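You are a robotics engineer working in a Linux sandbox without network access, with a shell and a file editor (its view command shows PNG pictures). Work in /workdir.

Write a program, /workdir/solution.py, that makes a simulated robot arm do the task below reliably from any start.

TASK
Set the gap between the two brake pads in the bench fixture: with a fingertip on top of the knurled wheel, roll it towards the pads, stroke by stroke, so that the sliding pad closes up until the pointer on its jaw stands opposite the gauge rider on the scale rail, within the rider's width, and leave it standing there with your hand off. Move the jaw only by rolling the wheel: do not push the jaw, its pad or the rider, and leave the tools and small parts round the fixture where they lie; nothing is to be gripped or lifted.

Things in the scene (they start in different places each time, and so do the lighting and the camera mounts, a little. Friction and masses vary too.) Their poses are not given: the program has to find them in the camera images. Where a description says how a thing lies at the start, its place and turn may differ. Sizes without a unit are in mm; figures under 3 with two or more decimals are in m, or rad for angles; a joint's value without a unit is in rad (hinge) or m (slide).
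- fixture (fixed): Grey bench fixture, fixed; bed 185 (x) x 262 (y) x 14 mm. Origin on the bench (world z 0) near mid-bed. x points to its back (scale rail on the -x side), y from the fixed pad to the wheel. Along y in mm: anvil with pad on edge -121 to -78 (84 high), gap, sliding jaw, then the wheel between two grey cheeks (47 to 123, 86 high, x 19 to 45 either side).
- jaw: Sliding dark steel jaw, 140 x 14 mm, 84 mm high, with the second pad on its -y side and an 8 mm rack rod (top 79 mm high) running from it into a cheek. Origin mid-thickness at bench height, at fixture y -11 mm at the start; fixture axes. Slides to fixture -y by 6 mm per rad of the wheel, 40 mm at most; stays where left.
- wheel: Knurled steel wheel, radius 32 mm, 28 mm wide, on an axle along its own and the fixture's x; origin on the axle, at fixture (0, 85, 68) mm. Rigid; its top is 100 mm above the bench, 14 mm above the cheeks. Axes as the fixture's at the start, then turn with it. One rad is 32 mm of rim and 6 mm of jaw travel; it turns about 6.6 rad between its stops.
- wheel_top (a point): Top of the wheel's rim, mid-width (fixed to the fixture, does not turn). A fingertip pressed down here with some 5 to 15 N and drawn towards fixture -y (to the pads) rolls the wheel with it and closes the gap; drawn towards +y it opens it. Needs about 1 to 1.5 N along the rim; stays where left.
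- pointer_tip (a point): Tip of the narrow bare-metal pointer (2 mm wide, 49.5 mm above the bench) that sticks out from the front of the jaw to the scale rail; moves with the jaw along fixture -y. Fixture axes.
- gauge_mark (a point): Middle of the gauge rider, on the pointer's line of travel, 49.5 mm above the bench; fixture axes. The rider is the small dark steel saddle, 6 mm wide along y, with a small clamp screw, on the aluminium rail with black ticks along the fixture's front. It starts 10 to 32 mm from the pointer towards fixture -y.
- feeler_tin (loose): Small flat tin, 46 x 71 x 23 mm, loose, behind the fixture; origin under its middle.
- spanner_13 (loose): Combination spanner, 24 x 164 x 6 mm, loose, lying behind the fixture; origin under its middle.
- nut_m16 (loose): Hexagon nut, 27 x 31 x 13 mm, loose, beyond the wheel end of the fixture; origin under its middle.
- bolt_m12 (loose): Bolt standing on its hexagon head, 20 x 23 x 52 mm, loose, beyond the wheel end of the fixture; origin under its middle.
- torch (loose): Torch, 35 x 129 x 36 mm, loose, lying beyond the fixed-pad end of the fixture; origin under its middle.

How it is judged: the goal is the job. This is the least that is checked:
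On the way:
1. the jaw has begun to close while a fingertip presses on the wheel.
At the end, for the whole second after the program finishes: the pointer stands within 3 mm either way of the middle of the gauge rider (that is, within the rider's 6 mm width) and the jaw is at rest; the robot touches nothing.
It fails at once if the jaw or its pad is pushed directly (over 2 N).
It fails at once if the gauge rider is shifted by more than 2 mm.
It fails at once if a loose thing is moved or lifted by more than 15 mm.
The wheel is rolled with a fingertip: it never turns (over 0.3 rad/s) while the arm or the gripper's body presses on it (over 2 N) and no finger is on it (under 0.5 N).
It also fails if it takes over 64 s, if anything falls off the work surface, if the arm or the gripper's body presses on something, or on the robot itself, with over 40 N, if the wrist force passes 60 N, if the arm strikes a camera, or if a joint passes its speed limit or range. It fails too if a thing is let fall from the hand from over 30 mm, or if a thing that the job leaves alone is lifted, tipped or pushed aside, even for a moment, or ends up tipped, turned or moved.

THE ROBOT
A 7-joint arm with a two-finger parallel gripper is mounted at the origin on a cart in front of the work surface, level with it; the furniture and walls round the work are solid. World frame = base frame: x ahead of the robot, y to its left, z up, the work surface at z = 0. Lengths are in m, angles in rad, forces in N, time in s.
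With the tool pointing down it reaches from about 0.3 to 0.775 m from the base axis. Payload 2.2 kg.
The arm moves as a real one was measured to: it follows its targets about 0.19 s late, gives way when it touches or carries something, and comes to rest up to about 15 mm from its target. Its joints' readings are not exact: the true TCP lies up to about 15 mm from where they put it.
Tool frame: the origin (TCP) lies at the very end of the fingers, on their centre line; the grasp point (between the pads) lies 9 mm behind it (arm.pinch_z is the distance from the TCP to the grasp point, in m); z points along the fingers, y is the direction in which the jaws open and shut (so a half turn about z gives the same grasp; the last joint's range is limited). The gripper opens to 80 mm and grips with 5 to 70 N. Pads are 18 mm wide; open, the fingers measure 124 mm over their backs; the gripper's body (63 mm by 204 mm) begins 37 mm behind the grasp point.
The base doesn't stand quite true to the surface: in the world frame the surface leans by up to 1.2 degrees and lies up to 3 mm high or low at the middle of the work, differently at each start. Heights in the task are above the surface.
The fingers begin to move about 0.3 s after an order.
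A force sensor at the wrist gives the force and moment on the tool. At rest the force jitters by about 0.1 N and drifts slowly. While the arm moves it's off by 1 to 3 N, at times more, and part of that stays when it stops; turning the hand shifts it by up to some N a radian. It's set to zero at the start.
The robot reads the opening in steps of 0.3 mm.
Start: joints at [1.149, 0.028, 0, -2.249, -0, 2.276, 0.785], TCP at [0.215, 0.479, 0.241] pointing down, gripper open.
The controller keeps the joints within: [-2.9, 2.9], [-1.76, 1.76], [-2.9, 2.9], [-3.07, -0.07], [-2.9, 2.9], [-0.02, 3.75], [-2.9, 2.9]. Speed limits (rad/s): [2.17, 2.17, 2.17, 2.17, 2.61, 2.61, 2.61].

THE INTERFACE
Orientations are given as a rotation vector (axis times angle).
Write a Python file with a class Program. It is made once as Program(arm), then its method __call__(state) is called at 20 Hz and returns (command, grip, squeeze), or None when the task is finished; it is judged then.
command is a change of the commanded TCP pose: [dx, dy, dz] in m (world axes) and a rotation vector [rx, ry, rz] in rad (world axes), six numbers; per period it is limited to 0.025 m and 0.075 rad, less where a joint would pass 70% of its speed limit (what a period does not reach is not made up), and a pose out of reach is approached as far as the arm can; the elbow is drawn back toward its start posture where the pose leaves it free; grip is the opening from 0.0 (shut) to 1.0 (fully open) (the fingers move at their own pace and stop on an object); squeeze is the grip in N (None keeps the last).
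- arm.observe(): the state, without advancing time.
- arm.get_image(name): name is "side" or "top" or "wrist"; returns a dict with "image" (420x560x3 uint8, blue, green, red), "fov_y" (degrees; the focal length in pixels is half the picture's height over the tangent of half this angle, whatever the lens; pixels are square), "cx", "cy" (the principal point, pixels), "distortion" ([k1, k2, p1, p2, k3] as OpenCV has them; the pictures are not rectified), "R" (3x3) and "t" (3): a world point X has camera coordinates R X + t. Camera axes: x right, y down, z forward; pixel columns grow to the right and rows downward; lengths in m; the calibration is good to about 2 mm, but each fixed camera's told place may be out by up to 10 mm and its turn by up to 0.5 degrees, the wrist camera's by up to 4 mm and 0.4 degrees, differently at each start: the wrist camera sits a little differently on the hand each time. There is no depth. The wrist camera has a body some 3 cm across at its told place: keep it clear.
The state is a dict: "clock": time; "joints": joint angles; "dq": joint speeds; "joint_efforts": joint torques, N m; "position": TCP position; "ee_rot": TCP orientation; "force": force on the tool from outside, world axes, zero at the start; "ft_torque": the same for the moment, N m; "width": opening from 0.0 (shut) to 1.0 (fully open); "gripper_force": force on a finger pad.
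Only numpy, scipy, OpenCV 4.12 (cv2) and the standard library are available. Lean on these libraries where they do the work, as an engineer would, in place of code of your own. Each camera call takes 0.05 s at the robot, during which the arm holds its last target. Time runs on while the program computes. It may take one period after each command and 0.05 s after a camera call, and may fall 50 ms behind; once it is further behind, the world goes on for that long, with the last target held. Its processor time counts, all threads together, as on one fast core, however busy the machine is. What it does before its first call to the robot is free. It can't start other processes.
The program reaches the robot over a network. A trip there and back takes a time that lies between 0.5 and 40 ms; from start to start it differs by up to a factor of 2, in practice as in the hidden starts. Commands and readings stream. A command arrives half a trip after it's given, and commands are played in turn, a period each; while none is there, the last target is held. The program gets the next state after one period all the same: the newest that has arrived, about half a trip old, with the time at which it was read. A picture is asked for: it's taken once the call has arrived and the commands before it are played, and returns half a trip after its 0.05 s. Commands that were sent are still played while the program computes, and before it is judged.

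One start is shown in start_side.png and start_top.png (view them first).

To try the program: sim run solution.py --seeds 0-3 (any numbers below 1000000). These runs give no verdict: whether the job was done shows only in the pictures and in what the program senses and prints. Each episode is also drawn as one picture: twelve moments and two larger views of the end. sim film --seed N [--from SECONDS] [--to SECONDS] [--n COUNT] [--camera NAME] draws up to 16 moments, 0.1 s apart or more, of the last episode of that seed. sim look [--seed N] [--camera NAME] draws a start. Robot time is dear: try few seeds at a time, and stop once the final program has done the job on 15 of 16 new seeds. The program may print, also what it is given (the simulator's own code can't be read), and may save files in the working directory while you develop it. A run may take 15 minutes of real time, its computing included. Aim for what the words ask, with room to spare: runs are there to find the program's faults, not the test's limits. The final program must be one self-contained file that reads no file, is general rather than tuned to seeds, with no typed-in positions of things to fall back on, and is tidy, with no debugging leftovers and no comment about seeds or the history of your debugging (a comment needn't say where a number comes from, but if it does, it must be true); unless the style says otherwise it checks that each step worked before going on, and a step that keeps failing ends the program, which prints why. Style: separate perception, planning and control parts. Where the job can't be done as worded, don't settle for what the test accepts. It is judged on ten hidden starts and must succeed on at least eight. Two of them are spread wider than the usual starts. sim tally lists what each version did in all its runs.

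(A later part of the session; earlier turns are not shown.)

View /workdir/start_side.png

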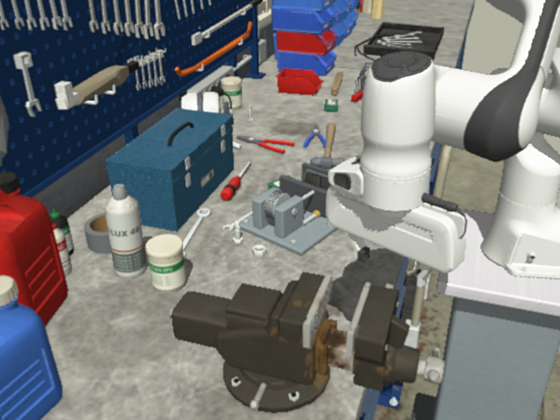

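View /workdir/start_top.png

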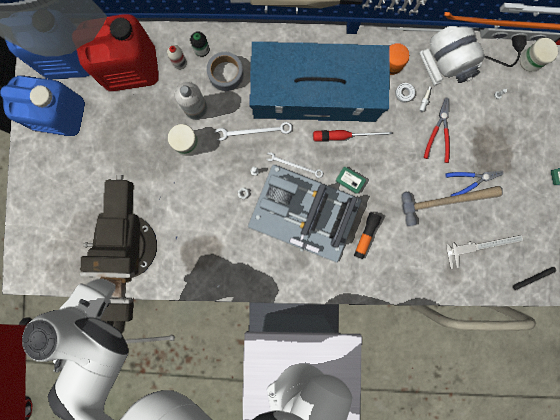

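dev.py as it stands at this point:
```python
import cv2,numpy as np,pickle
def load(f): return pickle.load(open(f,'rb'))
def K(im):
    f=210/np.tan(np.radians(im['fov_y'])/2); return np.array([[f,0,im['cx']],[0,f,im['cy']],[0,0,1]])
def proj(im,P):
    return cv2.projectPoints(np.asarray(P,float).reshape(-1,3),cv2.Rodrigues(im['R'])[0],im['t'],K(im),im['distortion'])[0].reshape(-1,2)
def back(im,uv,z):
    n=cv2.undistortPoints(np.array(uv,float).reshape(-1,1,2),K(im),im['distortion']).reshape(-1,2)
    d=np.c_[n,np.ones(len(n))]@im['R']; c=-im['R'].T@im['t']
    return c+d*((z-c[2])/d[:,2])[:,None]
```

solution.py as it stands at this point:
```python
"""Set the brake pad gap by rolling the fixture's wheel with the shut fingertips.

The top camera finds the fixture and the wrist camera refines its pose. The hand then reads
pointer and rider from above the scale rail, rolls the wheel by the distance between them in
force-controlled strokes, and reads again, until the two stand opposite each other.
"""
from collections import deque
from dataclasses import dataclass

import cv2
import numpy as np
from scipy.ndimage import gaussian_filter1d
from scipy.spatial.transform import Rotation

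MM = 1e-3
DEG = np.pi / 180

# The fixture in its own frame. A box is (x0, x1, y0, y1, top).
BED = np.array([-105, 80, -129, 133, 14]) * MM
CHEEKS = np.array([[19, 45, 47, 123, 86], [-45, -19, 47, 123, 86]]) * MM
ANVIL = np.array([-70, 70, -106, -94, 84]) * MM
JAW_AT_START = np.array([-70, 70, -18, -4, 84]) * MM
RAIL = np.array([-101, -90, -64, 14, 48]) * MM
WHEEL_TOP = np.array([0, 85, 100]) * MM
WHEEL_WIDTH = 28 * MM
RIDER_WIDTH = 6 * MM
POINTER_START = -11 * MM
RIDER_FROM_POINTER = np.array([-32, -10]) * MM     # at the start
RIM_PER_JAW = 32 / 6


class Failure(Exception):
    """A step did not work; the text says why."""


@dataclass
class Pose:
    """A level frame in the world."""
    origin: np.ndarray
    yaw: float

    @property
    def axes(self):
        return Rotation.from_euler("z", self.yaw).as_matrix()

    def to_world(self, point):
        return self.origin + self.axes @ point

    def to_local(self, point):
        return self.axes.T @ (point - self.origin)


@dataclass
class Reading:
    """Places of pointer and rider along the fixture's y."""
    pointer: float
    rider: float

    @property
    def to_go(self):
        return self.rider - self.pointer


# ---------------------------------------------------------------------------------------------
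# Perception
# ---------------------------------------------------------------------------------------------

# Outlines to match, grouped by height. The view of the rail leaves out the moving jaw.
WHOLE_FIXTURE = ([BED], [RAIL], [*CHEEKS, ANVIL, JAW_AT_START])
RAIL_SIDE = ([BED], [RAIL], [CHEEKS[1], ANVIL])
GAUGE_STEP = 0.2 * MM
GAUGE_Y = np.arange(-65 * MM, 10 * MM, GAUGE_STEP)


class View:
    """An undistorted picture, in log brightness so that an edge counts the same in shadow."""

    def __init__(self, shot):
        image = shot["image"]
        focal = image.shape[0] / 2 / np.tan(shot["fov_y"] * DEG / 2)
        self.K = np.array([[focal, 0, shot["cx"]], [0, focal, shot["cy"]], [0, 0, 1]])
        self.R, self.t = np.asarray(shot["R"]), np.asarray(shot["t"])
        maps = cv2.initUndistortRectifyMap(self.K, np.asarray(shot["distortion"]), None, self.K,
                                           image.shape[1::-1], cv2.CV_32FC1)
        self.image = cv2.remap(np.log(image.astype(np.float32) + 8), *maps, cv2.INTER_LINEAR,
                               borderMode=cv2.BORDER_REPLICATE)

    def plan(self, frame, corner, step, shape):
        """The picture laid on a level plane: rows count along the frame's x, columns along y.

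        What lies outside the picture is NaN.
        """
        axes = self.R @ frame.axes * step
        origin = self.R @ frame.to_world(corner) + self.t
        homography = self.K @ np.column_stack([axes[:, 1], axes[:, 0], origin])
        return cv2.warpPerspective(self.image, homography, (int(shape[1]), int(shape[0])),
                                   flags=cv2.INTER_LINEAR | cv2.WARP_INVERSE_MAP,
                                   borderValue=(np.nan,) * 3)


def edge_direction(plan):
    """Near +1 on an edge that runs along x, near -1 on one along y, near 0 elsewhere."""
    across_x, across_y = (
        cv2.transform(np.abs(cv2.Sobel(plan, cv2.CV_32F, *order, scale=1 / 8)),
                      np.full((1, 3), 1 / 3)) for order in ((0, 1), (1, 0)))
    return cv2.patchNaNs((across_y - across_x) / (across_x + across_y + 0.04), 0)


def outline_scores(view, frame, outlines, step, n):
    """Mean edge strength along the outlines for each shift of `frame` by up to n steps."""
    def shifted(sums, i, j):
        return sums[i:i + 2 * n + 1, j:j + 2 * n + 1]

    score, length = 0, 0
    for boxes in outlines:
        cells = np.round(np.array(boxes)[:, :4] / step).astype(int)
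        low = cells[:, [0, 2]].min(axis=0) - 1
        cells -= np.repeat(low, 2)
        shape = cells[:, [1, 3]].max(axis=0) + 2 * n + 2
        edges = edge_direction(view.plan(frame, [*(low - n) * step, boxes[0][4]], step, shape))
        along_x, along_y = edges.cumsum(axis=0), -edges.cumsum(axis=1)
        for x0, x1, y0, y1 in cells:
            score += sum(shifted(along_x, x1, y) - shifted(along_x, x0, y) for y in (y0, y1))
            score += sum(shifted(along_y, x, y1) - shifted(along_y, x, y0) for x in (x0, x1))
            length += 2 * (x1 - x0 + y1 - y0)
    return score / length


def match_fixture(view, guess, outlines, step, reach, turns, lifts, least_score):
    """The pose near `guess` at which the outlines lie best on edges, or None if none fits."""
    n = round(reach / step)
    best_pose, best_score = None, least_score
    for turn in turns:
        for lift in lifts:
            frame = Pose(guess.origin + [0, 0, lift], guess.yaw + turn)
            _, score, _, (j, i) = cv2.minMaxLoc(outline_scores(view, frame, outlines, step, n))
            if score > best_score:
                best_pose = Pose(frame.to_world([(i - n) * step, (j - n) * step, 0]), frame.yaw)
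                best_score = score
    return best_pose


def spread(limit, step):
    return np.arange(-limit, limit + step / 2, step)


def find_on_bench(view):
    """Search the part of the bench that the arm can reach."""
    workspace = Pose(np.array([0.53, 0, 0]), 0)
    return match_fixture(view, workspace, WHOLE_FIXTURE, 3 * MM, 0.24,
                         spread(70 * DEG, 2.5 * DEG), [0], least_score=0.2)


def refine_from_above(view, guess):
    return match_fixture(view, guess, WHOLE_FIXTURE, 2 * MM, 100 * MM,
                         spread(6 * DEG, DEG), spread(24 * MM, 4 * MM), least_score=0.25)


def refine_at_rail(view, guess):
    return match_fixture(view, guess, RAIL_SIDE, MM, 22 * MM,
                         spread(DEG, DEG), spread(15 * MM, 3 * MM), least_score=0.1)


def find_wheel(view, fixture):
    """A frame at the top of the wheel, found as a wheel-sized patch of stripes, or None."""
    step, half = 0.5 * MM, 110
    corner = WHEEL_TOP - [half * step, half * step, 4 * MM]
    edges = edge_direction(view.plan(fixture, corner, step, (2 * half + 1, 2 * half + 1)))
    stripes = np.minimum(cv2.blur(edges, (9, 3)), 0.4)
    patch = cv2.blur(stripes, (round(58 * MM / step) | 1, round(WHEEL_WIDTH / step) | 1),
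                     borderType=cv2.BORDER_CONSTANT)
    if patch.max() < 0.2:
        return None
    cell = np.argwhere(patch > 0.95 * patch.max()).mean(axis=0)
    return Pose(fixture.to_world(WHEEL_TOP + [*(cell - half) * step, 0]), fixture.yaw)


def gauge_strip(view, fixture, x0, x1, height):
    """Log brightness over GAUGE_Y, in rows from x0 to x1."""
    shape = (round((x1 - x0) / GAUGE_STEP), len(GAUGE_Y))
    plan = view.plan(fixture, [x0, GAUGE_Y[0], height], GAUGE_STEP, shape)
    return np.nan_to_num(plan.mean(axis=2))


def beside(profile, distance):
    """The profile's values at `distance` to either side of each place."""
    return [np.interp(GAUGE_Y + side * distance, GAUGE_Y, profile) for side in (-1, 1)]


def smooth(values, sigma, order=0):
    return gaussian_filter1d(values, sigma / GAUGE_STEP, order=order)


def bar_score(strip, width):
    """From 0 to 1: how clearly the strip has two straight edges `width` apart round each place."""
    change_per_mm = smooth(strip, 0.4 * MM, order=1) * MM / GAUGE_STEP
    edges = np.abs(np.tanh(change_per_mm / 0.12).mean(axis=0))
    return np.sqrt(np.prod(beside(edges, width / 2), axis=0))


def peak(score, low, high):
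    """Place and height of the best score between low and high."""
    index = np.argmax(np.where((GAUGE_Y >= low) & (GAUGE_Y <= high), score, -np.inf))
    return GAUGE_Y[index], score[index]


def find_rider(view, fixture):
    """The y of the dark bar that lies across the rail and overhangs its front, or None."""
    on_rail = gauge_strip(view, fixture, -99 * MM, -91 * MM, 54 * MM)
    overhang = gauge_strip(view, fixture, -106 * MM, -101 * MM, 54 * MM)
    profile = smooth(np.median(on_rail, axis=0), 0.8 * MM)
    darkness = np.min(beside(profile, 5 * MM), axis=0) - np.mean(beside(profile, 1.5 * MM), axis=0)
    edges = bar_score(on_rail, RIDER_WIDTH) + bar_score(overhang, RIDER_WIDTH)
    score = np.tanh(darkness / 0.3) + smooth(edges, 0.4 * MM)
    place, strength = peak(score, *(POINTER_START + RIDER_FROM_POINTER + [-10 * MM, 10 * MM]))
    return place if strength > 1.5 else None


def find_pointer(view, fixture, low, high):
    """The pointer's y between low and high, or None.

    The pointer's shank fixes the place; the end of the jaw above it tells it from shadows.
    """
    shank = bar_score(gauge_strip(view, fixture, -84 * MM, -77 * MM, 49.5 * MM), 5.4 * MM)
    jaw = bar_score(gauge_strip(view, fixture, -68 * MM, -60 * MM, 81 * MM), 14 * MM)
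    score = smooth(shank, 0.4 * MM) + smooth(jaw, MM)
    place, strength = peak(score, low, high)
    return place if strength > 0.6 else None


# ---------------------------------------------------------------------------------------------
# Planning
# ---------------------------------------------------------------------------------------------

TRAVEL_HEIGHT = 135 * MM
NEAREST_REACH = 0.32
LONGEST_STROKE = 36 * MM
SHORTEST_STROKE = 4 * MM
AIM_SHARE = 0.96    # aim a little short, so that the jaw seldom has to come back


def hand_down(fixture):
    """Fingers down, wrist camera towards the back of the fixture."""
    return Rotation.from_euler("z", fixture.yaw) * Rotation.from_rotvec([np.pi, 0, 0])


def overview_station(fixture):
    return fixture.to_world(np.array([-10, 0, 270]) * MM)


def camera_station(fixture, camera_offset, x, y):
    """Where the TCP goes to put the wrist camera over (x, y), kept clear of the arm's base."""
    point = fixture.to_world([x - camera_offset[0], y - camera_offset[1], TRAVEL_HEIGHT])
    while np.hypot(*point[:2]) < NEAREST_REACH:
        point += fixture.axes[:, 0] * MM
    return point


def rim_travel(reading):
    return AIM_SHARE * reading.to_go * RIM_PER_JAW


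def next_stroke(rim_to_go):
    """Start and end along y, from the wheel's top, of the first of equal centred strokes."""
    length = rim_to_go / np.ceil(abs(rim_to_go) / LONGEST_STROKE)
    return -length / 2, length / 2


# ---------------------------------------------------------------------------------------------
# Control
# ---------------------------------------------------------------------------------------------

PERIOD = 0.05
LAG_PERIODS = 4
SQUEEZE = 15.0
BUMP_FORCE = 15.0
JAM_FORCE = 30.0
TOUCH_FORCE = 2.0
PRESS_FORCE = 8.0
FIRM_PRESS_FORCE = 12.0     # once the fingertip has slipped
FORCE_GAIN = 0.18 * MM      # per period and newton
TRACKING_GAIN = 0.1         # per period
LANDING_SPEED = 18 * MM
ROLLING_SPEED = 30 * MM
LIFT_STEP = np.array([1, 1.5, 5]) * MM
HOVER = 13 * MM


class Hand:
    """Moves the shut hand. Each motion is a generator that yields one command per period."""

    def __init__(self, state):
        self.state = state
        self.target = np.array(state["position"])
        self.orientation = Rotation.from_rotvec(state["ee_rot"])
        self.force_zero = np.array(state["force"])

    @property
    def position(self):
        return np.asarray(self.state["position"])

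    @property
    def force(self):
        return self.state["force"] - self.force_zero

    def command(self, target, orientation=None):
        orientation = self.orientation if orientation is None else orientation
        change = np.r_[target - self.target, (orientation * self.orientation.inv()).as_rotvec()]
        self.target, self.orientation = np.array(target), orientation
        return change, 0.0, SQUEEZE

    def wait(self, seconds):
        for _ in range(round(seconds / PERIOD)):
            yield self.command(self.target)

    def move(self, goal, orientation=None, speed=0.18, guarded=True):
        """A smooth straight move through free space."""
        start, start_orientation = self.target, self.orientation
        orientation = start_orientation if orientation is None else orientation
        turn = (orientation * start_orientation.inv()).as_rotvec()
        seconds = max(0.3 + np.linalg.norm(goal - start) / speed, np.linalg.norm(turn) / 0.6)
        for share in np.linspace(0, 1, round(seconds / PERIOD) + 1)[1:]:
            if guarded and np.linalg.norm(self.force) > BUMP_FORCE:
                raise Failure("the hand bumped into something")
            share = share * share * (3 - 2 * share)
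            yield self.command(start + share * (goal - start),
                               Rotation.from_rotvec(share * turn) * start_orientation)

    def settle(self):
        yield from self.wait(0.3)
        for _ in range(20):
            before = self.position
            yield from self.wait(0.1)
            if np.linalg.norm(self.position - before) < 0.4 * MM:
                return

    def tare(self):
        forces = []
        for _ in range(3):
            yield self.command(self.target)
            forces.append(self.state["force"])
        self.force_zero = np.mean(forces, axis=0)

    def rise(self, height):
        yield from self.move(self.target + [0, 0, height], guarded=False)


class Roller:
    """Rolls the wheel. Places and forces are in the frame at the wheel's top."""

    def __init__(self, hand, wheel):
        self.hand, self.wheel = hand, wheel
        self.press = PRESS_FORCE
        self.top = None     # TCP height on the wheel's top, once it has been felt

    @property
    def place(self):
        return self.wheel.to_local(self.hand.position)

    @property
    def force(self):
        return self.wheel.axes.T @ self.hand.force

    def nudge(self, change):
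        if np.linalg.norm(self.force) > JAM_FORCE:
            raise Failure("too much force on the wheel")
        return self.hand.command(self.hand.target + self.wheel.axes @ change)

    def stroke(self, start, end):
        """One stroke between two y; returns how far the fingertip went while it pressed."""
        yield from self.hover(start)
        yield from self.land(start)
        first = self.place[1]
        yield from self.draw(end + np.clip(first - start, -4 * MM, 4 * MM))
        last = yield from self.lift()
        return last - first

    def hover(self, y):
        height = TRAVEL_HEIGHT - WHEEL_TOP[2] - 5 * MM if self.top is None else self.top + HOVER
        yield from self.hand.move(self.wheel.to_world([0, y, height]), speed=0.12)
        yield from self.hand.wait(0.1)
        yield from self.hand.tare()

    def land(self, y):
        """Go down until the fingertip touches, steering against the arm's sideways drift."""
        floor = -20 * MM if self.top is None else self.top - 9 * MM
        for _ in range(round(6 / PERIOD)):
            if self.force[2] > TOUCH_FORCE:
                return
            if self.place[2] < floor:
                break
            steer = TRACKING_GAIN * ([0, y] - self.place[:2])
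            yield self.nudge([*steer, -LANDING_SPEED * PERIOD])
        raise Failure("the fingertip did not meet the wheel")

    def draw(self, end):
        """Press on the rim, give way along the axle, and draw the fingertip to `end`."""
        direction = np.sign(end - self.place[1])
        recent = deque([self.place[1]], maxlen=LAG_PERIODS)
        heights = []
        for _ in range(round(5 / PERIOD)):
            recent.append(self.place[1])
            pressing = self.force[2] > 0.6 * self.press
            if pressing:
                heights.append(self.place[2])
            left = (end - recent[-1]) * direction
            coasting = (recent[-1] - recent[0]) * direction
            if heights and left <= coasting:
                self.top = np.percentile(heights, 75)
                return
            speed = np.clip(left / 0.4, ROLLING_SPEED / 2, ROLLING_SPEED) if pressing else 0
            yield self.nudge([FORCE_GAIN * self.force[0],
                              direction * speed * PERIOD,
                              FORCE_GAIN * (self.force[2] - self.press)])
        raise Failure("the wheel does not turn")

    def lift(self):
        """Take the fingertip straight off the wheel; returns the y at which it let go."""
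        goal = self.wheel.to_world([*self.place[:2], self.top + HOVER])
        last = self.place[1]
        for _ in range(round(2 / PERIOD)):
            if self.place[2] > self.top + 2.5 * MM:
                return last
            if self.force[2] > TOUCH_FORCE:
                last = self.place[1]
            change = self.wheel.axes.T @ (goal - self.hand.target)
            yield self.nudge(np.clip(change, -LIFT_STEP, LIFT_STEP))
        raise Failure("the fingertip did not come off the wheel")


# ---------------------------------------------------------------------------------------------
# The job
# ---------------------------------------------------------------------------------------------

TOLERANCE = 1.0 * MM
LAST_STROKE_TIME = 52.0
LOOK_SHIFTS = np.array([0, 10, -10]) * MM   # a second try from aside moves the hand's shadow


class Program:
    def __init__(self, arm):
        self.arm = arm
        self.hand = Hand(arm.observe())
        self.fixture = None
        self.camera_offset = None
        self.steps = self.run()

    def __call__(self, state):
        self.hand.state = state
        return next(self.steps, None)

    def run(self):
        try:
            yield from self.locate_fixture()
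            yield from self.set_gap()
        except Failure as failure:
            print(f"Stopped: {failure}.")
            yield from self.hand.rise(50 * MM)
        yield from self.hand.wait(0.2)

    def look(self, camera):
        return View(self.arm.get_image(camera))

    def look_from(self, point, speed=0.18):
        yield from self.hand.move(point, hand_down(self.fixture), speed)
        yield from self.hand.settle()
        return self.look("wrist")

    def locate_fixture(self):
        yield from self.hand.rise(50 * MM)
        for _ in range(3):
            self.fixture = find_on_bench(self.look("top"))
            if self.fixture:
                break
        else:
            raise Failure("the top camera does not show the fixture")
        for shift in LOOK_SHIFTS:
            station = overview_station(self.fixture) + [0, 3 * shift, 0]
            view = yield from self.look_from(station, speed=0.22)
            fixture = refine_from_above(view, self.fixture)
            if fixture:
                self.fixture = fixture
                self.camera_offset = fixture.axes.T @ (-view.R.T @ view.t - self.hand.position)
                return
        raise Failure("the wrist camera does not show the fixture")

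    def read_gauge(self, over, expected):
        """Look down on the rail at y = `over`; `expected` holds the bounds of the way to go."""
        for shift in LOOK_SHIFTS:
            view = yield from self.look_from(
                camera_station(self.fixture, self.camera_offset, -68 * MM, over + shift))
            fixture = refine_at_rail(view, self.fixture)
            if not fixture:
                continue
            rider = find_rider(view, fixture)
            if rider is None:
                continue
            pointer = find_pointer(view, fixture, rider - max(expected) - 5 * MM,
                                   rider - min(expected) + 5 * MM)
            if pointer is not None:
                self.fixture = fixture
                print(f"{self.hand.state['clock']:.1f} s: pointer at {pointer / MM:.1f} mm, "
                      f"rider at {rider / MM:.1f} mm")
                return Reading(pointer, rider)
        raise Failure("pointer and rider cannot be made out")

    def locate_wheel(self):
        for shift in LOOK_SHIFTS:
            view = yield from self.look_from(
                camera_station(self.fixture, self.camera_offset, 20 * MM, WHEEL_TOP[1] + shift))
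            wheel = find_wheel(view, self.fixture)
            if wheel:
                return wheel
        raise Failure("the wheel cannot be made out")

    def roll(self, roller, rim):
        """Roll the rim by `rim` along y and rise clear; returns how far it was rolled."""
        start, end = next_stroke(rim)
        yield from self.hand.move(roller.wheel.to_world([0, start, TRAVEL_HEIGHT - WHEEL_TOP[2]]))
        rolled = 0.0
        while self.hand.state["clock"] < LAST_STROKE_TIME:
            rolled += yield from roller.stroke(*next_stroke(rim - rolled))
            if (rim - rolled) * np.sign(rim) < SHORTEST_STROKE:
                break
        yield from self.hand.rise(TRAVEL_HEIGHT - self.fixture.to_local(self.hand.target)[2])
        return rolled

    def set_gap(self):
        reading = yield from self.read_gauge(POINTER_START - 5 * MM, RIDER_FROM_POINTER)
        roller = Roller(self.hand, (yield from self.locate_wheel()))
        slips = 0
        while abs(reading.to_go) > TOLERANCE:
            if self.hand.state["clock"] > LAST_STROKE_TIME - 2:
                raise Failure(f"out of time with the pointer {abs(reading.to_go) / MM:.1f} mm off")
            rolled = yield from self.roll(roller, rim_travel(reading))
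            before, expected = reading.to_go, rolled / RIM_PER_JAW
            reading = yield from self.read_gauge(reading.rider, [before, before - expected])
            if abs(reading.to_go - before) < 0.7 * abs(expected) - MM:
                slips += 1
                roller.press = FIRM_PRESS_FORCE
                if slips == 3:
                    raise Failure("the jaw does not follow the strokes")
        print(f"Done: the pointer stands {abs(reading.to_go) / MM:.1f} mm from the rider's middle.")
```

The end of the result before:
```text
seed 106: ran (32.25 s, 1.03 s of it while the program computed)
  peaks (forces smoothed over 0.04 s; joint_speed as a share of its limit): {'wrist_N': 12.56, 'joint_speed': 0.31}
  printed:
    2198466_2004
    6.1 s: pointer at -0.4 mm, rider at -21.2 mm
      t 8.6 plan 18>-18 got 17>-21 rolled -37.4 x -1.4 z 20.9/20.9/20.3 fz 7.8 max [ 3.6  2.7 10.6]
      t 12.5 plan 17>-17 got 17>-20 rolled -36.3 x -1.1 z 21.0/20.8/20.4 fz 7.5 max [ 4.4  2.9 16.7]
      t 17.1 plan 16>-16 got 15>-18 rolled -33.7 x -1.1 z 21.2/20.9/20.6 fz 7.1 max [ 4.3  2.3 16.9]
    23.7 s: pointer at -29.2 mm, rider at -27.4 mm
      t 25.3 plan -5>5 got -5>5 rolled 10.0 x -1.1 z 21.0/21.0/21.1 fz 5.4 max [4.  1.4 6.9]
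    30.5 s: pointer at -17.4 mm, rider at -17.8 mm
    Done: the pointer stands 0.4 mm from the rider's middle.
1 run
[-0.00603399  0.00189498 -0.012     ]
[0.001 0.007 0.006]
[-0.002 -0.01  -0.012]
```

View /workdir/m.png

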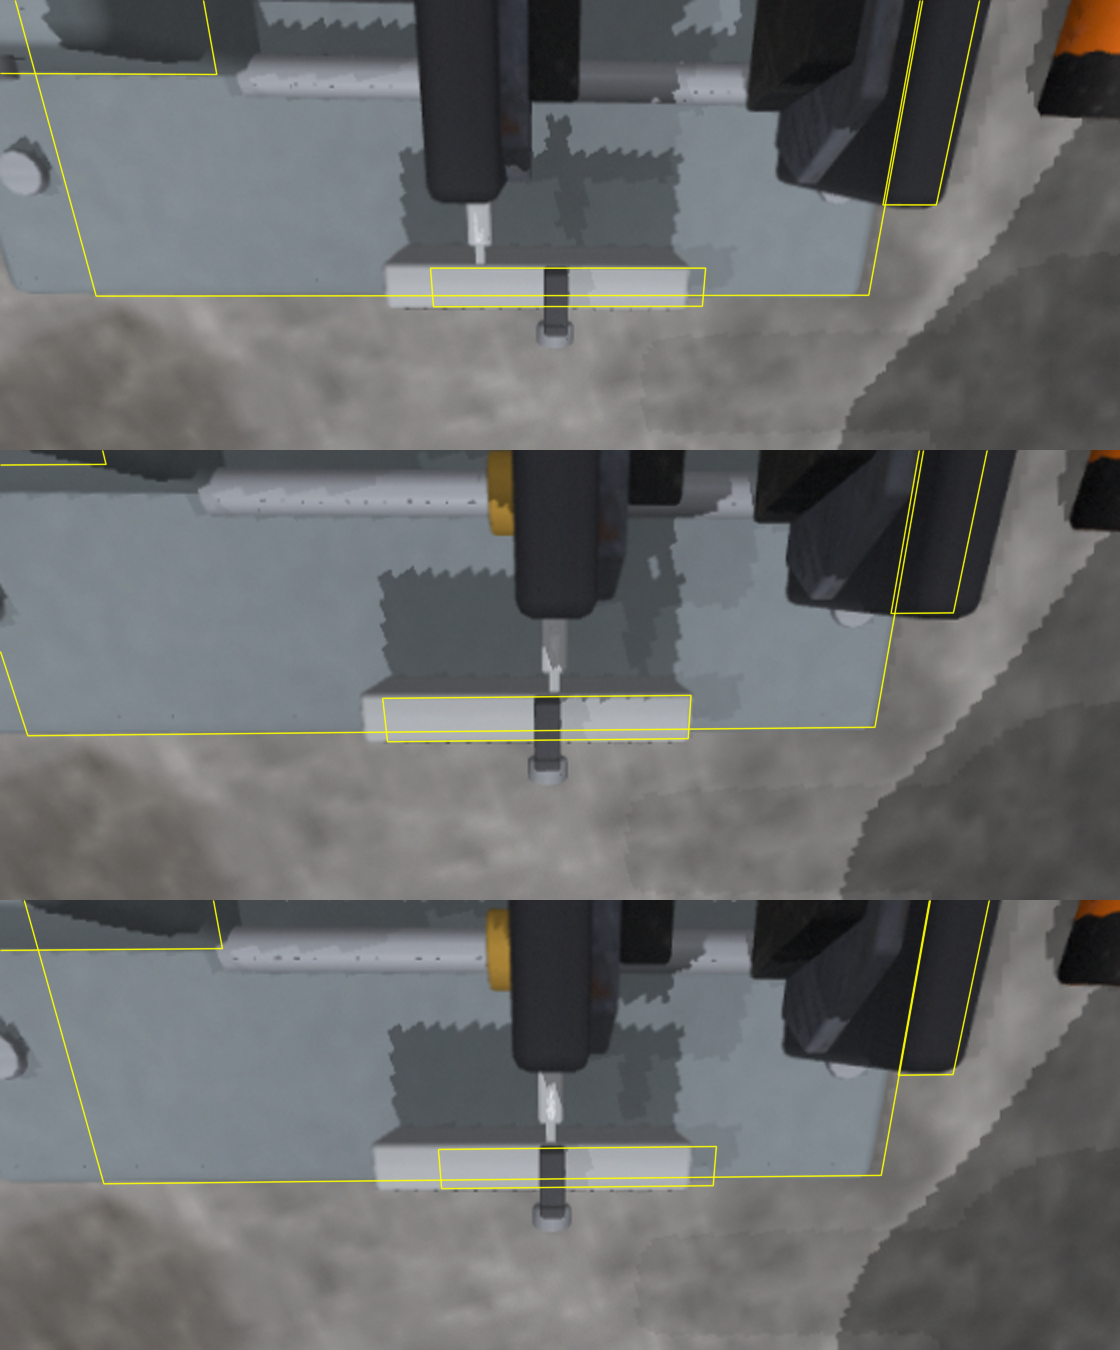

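```bash
cd /workdir; cat > t9.py <<'E'
from dev import *; from solution import *; import glob
import solution as S
D=[]
for f in sorted(glob.glob('old/r_*')+glob.glob('data/r_*')):
    L,tr,wh=load(f); F=refine_from_above(View(L[1][1]),find_on_bench(View(L[0][1])))
    z=np.percentile([s['position'][2] for s,_ in tr if s['force'][2]>5],75)-.1
    G=Pose(np.r_[F.origin[:2],z],F.yaw); o=[]
    for k,im,st in L[2:]:
        if F.to_local(st['position'])[1]>.05: continue
        v=View(im); D.append((f,im,F,G))
        P=match_fixture(v,G,([BED],[RAIL]),MM,.022,spread(DEG,DEG),[0],0)
        r=find_rider(v,P); 
        st_=gauge_strip(v,Pose(P.to_world([0,.01,0]),P.yaw),-.099,-.092,.048); s2=gauge_strip(v,Pose(P.to_world([0,-.01,0]),P.yaw),-.099,-.092,.048)
        hi=peak(np.abs(np.median(smooth(st_,.0004,1),0)),-.002,.01)[0]+.01; lo=peak(np.abs(np.median(smooth(s2,.0004,1),0)),-.06,-.048)[0]-.01
        o.append(f'{G.to_local(P.origin)[:2].round(3)} rail {lo/MM:.1f} {hi/MM:.1f} p {find_pointer(v,P,r-.006,r+.036)/MM:.1f}')
    print(f'{z/MM:.1f} overview {F.origin[2]/MM:.0f} d {(z-F.origin[2])/MM:.1f}',o)
pickle.dump(D,open('D.pk','wb'))
E
python3 t9.py
```

```text
7.5 overview -4 d 11.5 ['[-0.     0.015] rail -64.8 10.0 p -13.4', '[-0.001  0.007] rail -58.2 17.4 p -38.4', '[-0.001  0.007] rail -58.6 17.4 p -35.4']
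7.3 overview -4 d 11.3 ['[-0.003  0.011] rail -64.4 11.6 p -12.4', '[-0.003  0.01 ] rail -61.8 14.2 p -21.6']
1.6 overview -4 d 5.6 ['[0.004 0.009] rail -64.0 14.2 p -10.2', '[0.004 0.008] rail -63.6 14.4 p -38.2']
3.4 overview 0 d 3.4 ['[-0.001  0.005] rail -63.8 15.0 p -9.0', '[-0.001  0.006] rail -64.6 14.4 p -24.2']
1.8 overview -8 d 9.8 ['[-0.     0.009] rail -63.4 13.2 p -10.8', '[0.    0.001] rail -58.2 18.8 p -32.4', '[0.    0.001] rail -58.2 18.8 p -31.0']
4.7 overview -4 d 8.7 ['[0.001 0.019] rail -68.2 8.0 p -16.2', '[0.001 0.02 ] rail -69.6 17.2 p -42.2', '[0.001 0.02 ] rail -69.2 16.8 p -40.4']
5.1 overview 0 d 5.1 ['[-0.003  0.009] rail -62.8 14.6 p -9.8', '[-0.003  0.01 ] rail -64.2 13.4 p -37.2', '[-0.003  0.015] rail -68.6 8.6 p -40.4']
2.3 overview -8 d 10.3 ['[0.    0.009] rail -62.8 14.8 p -9.4', '[-0.001  0.011] rail -63.6 14.0 p -34.4']
4.9 overview -4 d 8.9 ['[-0.002  0.011] rail -63.8 12.8 p -11.8', '[-0.002  0.011] rail -63.2 13.0 p -31.6', '[-0.002  0.011] rail -63.4 12.8 p -29.8']
3.5 overview 4 d -0.5 ['[-0.001  0.009] rail -63.8 14.2 p -10.2', '[-0.001  0.009] rail -63.6 14.2 p -27.0']
3.9 overview -4 d 7.9 ['[0.    0.011] rail -62.8 13.8 p -10.2', '[0.    0.017] rail -68.8 8.0 p -41.2', '[-0.001  0.016] rail -69.4 8.0 p -40.0']
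6.7 overview 0 d 6.7 ['[-0.001  0.009] rail -64.6 13.0 p -11.6', '[-0.001  0.008] rail -64.4 13.6 p -39.4']
```

```bash
cd /workdir; python3 - <<'E'
s=open('solution.py').read()
def R(a,b):
    global s
    assert a in s,a
    s=s.replace(a,b)
R('''    return match_fixture(view, guess, RAIL_SIDE, MM, 22 * MM,
                         spread(DEG, DEG), spread(15 * MM, 3 * MM), least_score=0.1)''','''    """Keeps the height of `guess`: this view shows too little of the fixture to tell it."""
    return match_fixture(view, guess, RAIL_SIDE, MM, 25 * MM,
                         spread(DEG, DEG / 2), [0], least_score=0.1)''')
R('np.arange(-65 * MM, 10 * MM,','np.arange(-75 * MM, 20 * MM,')
R('[-10 * MM, 10 * MM]','[-15 * MM, 15 * MM]')
R('TRAVEL_HEIGHT = 135','TRAVEL_HEIGHT = 140')
R('''        yield from self.hand.rise(TRAVEL_HEIGHT - self.fixture.to_local''','''        self.fixture.origin[2] = roller.wheel.origin[2] + roller.top - WHEEL_TOP[2]
        yield from self.hand.rise(TRAVEL_HEIGHT - self.fixture.to_local''')
R('''        while self.hand.state["clock"] < LAST_STROKE_TIME:
            rolled += yield from roller.stroke(*next_stroke(rim - rolled))
            if (rim - rolled) * np.sign(rim) < SHORTEST_STROKE:
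                break
''','''        while True:
            rolled += yield from roller.stroke(*next_stroke(rim - rolled))
            left = (rim - rolled) * np.sign(rim)
            if left < SHORTEST_STROKE or self.hand.state["clock"] > LAST_STROKE_TIME:
                break
''')
open('solution.py','w').write(s)
E
cat > t10.py <<'E'
from dev import *; from solution import *; import solution as S
D=load('D.pk'); rng=np.random.default_rng(0)
for name,O in (('full',S.RAIL_SIDE),('noanvil',([BED],[RAIL])),('anvil',([BED],[RAIL],[ANVIL]))):
  S.RAIL_SIDE=O; E=[];bad=0;Y=[];X=[];sc=[]
  for f,im,F,G in D:
    v=View(im); P0=match_fixture(v,G,([BED],[RAIL]),MM,.022,spread(DEG,DEG),[0],0); r0=find_rider(v,P0); p0=find_pointer(v,P0,r0-.006,r0+.036)
    for dz in (-14,-8,-4,0,5,10):
        g=Pose(G.origin+[*rng.uniform(-.005,.005,2),dz*MM],G.yaw+rng.uniform(-.5,.5)*DEG); P=refine_at_rail(v,g)
        r=P and find_rider(v,P); p=r and find_pointer(v,P,r-.008,r+.037)
        if p is None: bad+=1; print(name,f,dz,P is None,r); continue
        E.append(((r-p)*(1+dz/172)-(r0-p0))/MM); Y.append((r-r0)/MM); X.append(P0.to_local(P.origin)[0]/MM); sc.append(outline_scores(v,P,O,MM,1).max())
  print(name,len(E),'bad',bad,'err',np.abs(E).max().round(2),np.std(E).round(2),'y',np.abs(Y).max().round(1),'x',np.abs(X).max().round(1),min(sc))
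E
python3 t10.py
```

```text
full data/r_2198466_2004.pk 10 True None
full 179 bad 1 err 1.23 0.35 y 12.8 x 3.5 0.10311513973187797
noanvil 180 bad 0 err 1.04 0.31 y 13.0 x 3.8 0.13929973431487583
anvil 180 bad 0 err 1.23 0.33 y 16.2 x 3.5 0.11540180028871048
```

```bash
cd /workdir; sed -i 's/^RAIL_SIDE = .*/RAIL_SIDE = ([BED], [RAIL])/; s/^# Outlines to match, grouped by height.*/# Outlines to match, grouped by height./' solution.py; sim run solution.py --seeds 200-207 | tee run2.txt | grep -v -e drawn -e printed
```

```text
seed 200: ran (29.77 s, 0.76 s of it while the program computed)
  peaks (forces smoothed over 0.04 s; joint_speed as a share of its limit): {'wrist_N': 12.35, 'joint_speed': 0.32}
    6.2 s: pointer at -13.2 mm, rider at -36.2 mm
    28.1 s: pointer at -39.6 mm, rider at -39.8 mm
    Done: the pointer stands 0.2 mm from the rider's middle.
seed 201: ran (29.7 s, 0.72 s of it while the program computed)
  peaks (forces smoothed over 0.04 s; joint_speed as a share of its limit): {'wrist_N': 13.12, 'joint_speed': 0.27}
    6.6 s: pointer at -12.0 mm, rider at -38.0 mm
    28.1 s: pointer at -32.4 mm, rider at -32.8 mm
    Done: the pointer stands 0.4 mm from the rider's middle.
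seed 202: ran (25.45 s, 0.79 s of it while the program computed)
  peaks (forces smoothed over 0.04 s; joint_speed as a share of its limit): {'wrist_N': 14.38, 'joint_speed': 0.27}
    6.8 s: pointer at -8.4 mm, rider at -26.0 mm
    23.8 s: pointer at -32.6 mm, rider at -32.6 mm
    Done: the pointer stands 0.0 mm from the rider's middle.
seed 203: ran (25.49 s, 0.64 s of it while the program computed)
  peaks (forces smoothed over 0.04 s; joint_speed as a share of its limit): {'wrist_N': 12.88, 'joint_speed': 0.3}
    6.5 s: pointer at -10.8 mm, rider at -28.6 mm
    23.9 s: pointer at -24.0 mm, rider at -23.8 mm
    Done: the pointer stands 0.2 mm from the rider's middle.
seed 204: ran (21.05 s, 0.69 s of it while the program computed)
  peaks (forces smoothed over 0.04 s; joint_speed as a share of its limit): {'wrist_N': 13.13, 'joint_speed': 0.31}
    6.5 s: pointer at -10.6 mm, rider at -21.0 mm
    19.4 s: pointer at -20.6 mm, rider at -20.4 mm
    Done: the pointer stands 0.2 mm from the rider's middle.
seed 205: ran (26.71 s, 0.79 s of it while the program computed)
  peaks (forces smoothed over 0.04 s; joint_speed as a share of its limit): {'wrist_N': 13.45, 'joint_speed': 0.28}
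    6.9 s: pointer at -10.8 mm, rider at -30.4 mm
    25.1 s: pointer at -29.0 mm, rider at -29.4 mm
    Done: the pointer stands 0.4 mm from the rider's middle.
seed 206: ran (33.97 s, 0.72 s of it while the program computed)
  peaks (forces smoothed over 0.04 s; joint_speed as a share of its limit): {'wrist_N': 13.06, 'joint_speed': 0.3}
    6.5 s: pointer at -9.4 mm, rider at -40.0 mm
    32.3 s: pointer at -37.4 mm, rider at -37.2 mm
    Done: the pointer stands 0.2 mm from the rider's middle.
seed 207: ran (33.9 s, 0.75 s of it while the program computed)
  peaks (forces smoothed over 0.04 s; joint_speed as a share of its limit): {'wrist_N': 12.74, 'joint_speed': 0.27}
    6.6 s: pointer at -10.0 mm, rider at -38.6 mm
    32.3 s: pointer at -37.2 mm, rider at -38.0 mm
    Done: the pointer stands 0.8 mm from the rider's middle.
8 run
```

```bash
cd /workdir; sim run solution.py --seeds 208-215 | tee run3.txt | grep -v -e drawn -e printed; python3 - <<'E'
import cv2,numpy as np,re
fs=[l.split()[-1] for f in('run2.txt','run3.txt') for l in open(f) if 'drawn' in l]
I=[cv2.imread(f) for f in fs]
t=[cv2.resize(i[735:885,190:410],None,fx=2,fy=2,interpolation=cv2.INTER_CUBIC) for i in I]
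cv2.imwrite('m.png',np.vstack([np.hstack(t[i:i+4]) for i in range(0,16,4)]))
t=[cv2.resize(i[800:1000,780:1080],None,fx=1.5,fy=1.5,interpolation=cv2.INTER_CUBIC) for i in I]
cv2.imwrite('m0.png',np.vstack([np.hstack(t[i:i+4]) for i in range(0,16,4)]))
E
sim film --seed 208 --from 9 --to 14 --n 12 --camera wrist; sim tally
```

View /workdir/m.png

View /workdir/m0.png

```text
seed 208: ran (34.58 s, 0.75 s of it while the program computed)
  peaks (forces smoothed over 0.04 s; joint_speed as a share of its limit): {'wrist_N': 12.39, 'joint_speed': 0.28}
    6.5 s: pointer at -9.4 mm, rider at -41.0 mm
    33.0 s: pointer at -42.0 mm, rider at -41.6 mm
    Done: the pointer stands 0.4 mm from the rider's middle.
seed 209: ran (32.23 s, 0.77 s of it while the program computed)
  peaks (forces smoothed over 0.04 s; joint_speed as a share of its limit): {'wrist_N': 13.04, 'joint_speed': 0.29}
    7.0 s: pointer at -7.8 mm, rider at -22.0 mm
    23.8 s: pointer at -25.2 mm, rider at -24.2 mm
    30.6 s: pointer at -24.0 mm, rider at -24.4 mm
    Done: the pointer stands 0.4 mm from the rider's middle.
seed 210: ran (21.32 s, 0.71 s of it while the program computed)
  peaks (forces smoothed over 0.04 s; joint_speed as a share of its limit): {'wrist_N': 11.95, 'joint_speed': 0.29}
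    6.3 s: pointer at -8.8 mm, rider at -20.4 mm
    19.7 s: pointer at -21.8 mm, rider at -21.2 mm
    Done: the pointer stands 0.6 mm from the rider's middle.
seed 211: ran (25.32 s, 0.68 s of it while the program computed)
  peaks (forces smoothed over 0.04 s; joint_speed as a share of its limit): {'wrist_N': 13.2, 'joint_speed': 0.25}
    6.7 s: pointer at -11.8 mm, rider at -29.2 mm
    23.7 s: pointer at -30.4 mm, rider at -30.6 mm
    Done: the pointer stands 0.2 mm from the rider's middle.
seed 212: ran (24.82 s, 0.69 s of it while the program computed)
  peaks (forces smoothed over 0.04 s; joint_speed as a share of its limit): {'wrist_N': 12.32, 'joint_speed': 0.27}
    6.7 s: pointer at -9.4 mm, rider at -24.0 mm
    23.2 s: pointer at -26.2 mm, rider at -25.6 mm
    Done: the pointer stands 0.6 mm from the rider's middle.
seed 213: ran (33.01 s, 0.72 s of it while the program computed)
  peaks (forces smoothed over 0.04 s; joint_speed as a share of its limit): {'wrist_N': 13.04, 'joint_speed': 0.3}
    6.4 s: pointer at -8.4 mm, rider at -28.6 mm
    24.6 s: pointer at -31.2 mm, rider at -30.2 mm
    31.4 s: pointer at -29.6 mm, rider at -29.2 mm
    Done: the pointer stands 0.4 mm from the rider's middle.
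seed 214: ran (33.05 s, 0.73 s of it while the program computed)
  peaks (forces smoothed over 0.04 s; joint_speed as a share of its limit): {'wrist_N': 13.8, 'joint_speed': 0.23}
    6.7 s: pointer at -9.6 mm, rider at -29.8 mm
    24.9 s: pointer at -26.2 mm, rider at -27.2 mm
    31.4 s: pointer at -27.2 mm, rider at -27.2 mm
    Done: the pointer stands 0.0 mm from the rider's middle.
seed 215: ran (20.12 s, 0.71 s of it while the program computed)
  peaks (forces smoothed over 0.04 s; joint_speed as a share of its limit): {'wrist_N': 13.49, 'joint_speed': 0.28}
    6.8 s: pointer at -15.4 mm, rider at -45.6 mm
    Stopped: too much force on the wheel.
8 run
picture: /workdir/pics/part_0_208.png
version 1, explore.py: 2 runs, on seeds 0-1; peak wrist force 1 N, highest fall 0 mm, largest shift of a thing to be left alone 0 mm
version 2, explore.py: 2 runs, on seeds 2-3; peak wrist force 17 N, highest fall 0 mm, largest shift of a thing to be left alone 0 mm
version 3, logged.py: 3 runs, on seeds 0-2; peak wrist force 14 N, highest fall 0 mm, largest shift of a thing to be left alone 0 mm
version 4, logged.py: 8 runs, on seeds 26-33; peak wrist force 14 N, highest fall 0 mm, largest shift of a thing to be left alone 0 mm
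version 5, solution.py: 8 runs, on seeds 100-107; peak wrist force 17 N, highest fall 0 mm, largest shift of a thing to be left alone 0 mm
version 6, logged.py: 1 runs, on seeds 106; peak wrist force 13 N, highest fall 0 mm, largest shift of a thing to be left alone 0 mm
version 7, solution.py as it stands: 16 runs, on seeds 200-215; peak wrist force 14 N, highest fall 0 mm, largest shift of a thing to be left alone 0 mm
```

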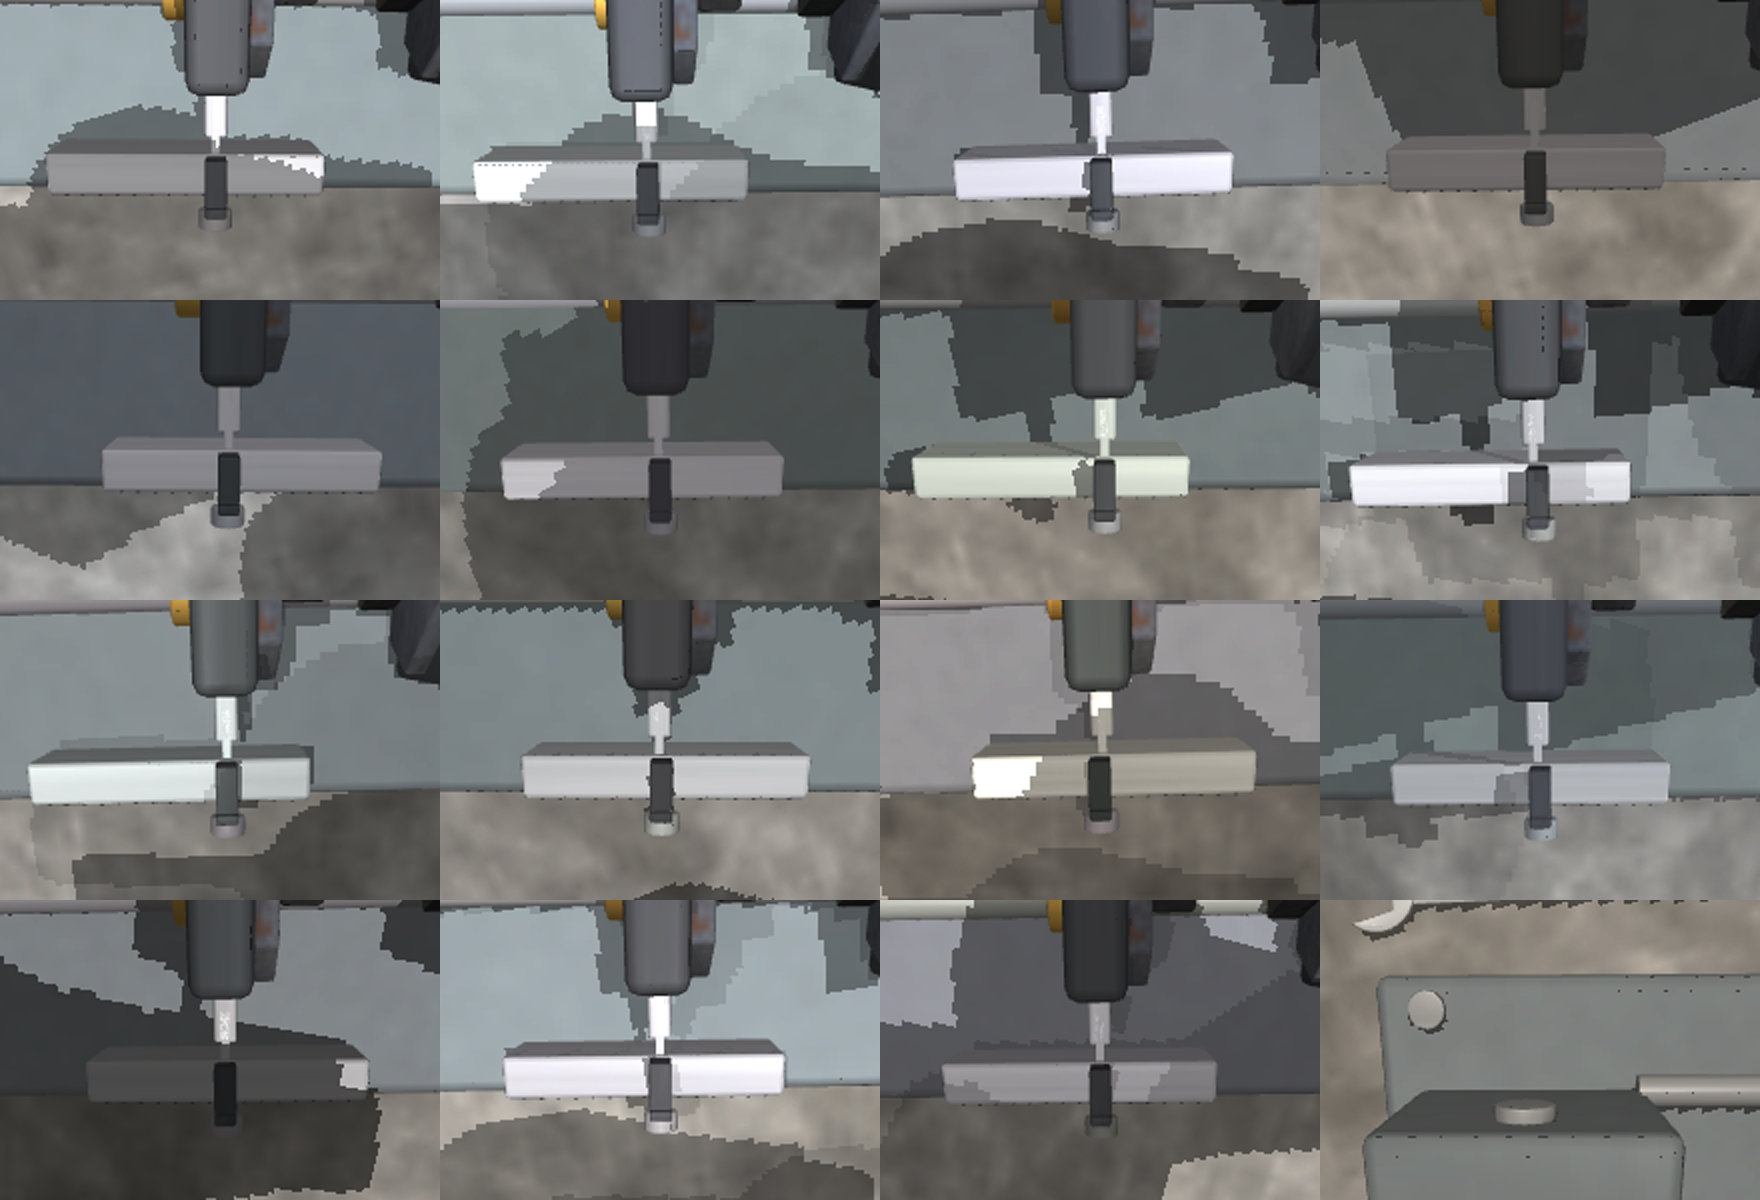

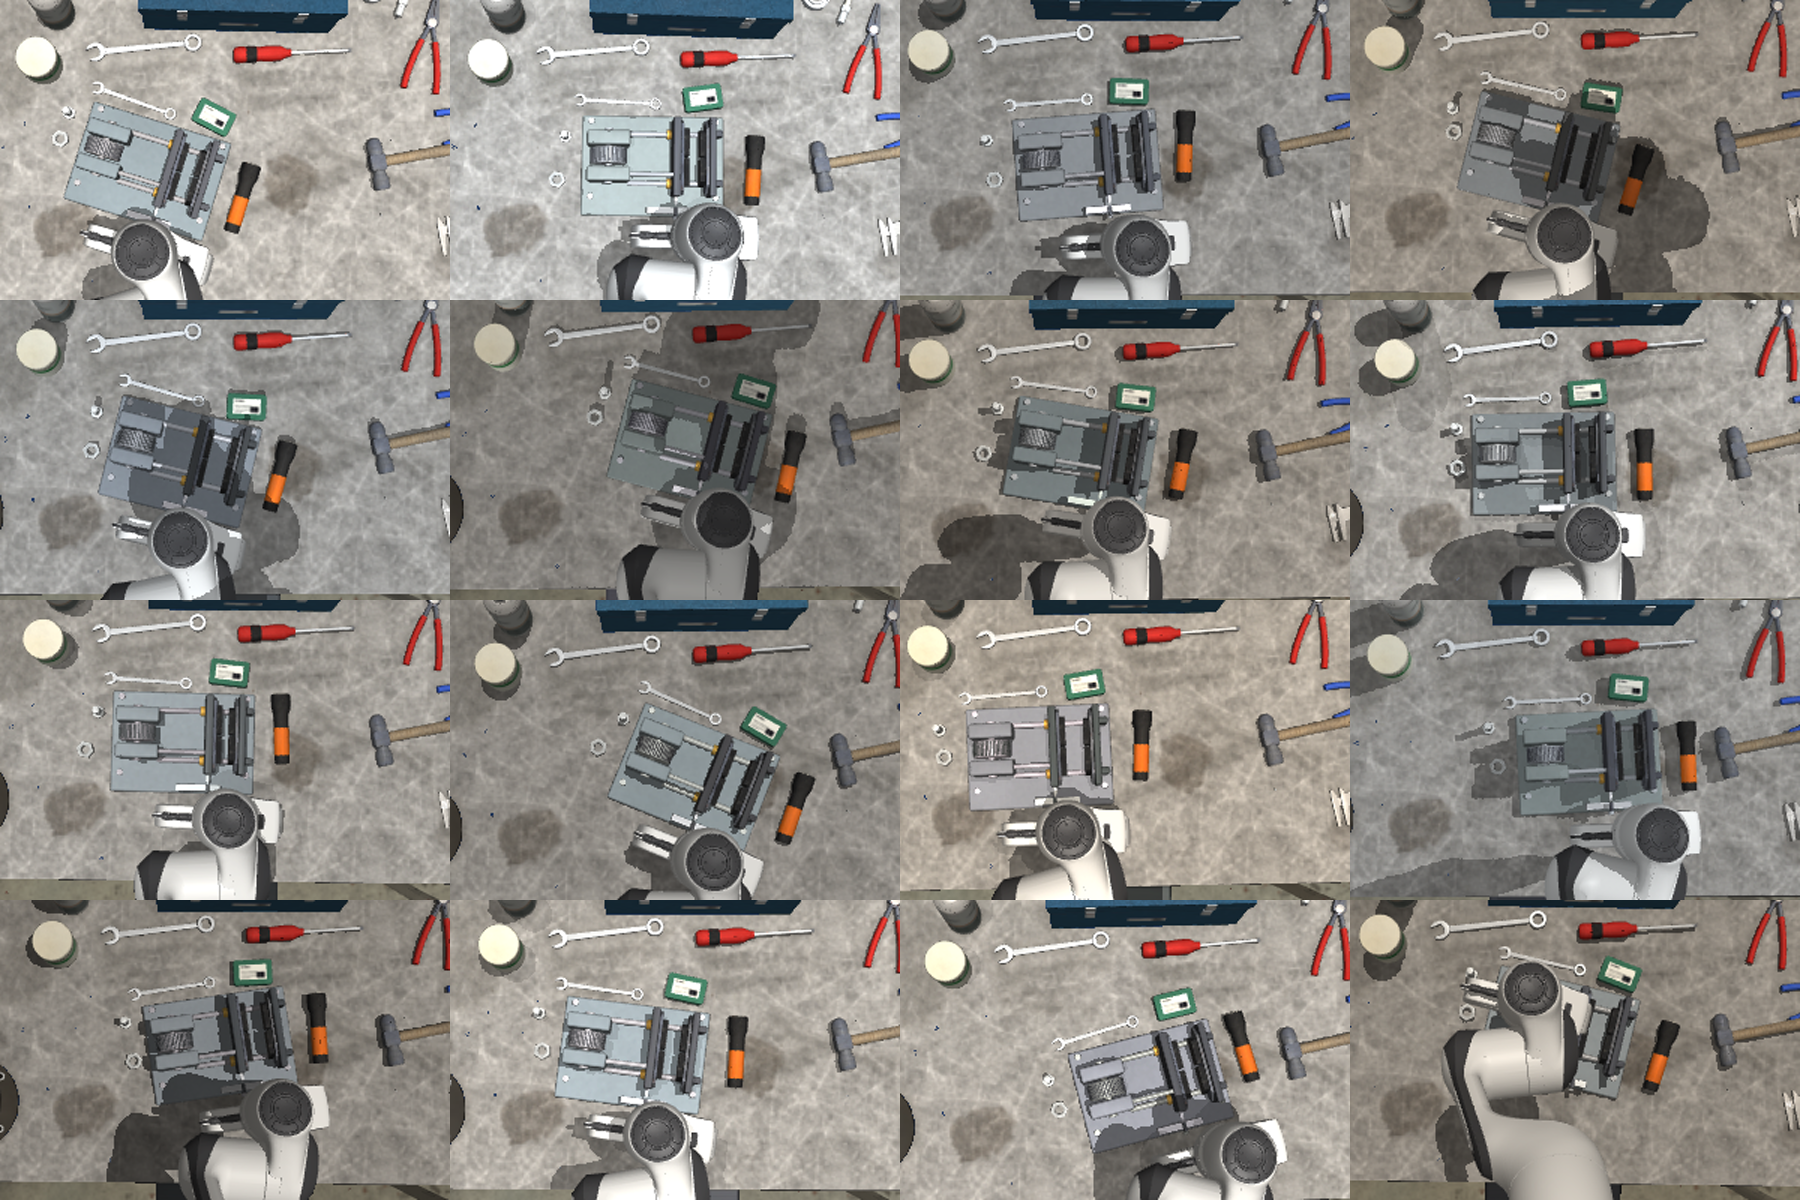

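```bash
cd /workdir; sim film --seed 215 --from 17.4 --to 20 --n 12 --camera wrist; python3 - <<'E'
from dev import *; import glob
for f in sorted(glob.glob('data/r_*')+glob.glob('old/r_*')):
    tr=load(f)[1]; n=np.array([np.linalg.norm(s['force']) for s,_ in tr]); i=n.argmax(); print(n[i-2:i+3].round(1))
E
grep -nE 'seed|open\(|pickle' solution.py; wc -l solution.py; sim tally | tail -1
```

```text
picture: /workdir/pics/part_1_215.png
[ 8.3  8.2 19.   4.6 10.8]
[ 9.7  4.4 13.9  5.6 10.7]
[12.8 12.6 12.9 11.2 10.2]
[10.   3.5 18.7  4.5 14.1]
[ 0.5  0.2 22.6  1.4  7.6]
[ 6.8  7.  17.   3.8  9.2]
[ 8.3  3.4 15.5  4.5 11.9]
[ 0.8  1.3 15.5  0.9  9.8]
[ 9.8  9.5 17.7  5.4 13.2]
[10.4 13.1 14.8 13.  12.6]
[10.2  9.3 18.6  4.7 13.7]
[ 8.6  4.2 14.2  4.8 11. ]
546 solution.py
version 7, solution.py as it stands: 16 runs, on seeds 200-215; peak wrist force 14 N, highest fall 0 mm, largest shift of a thing to be left alone 0 mm
```

View /workdir/pics/part_1_215.png

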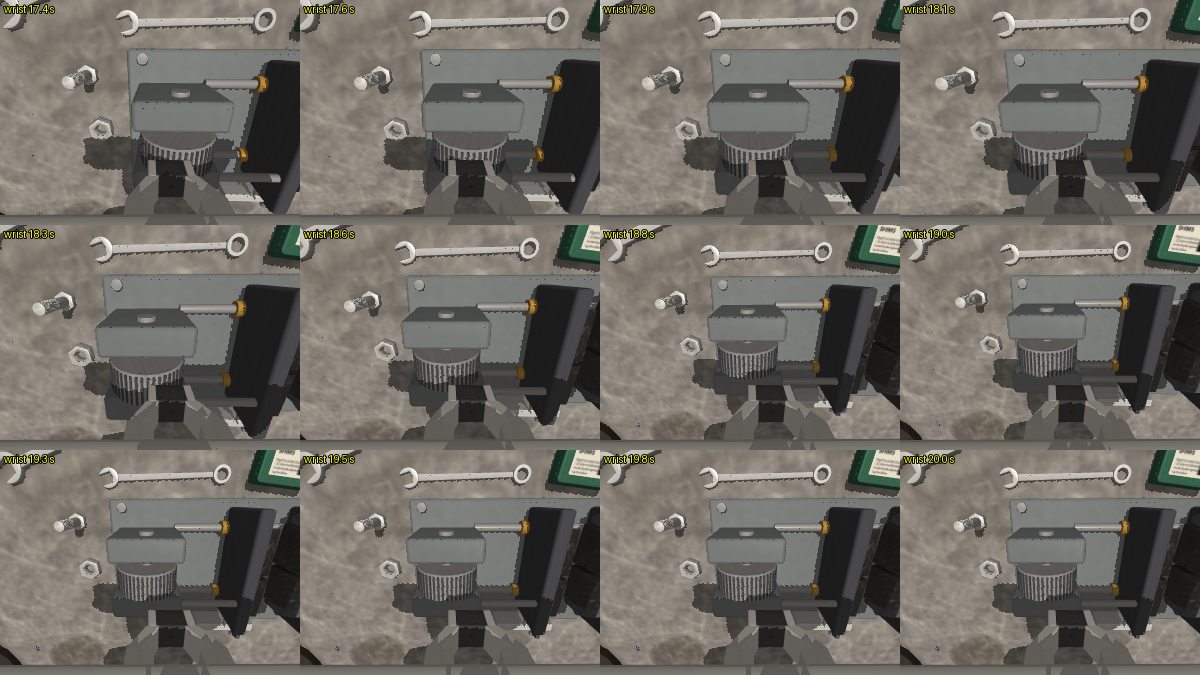

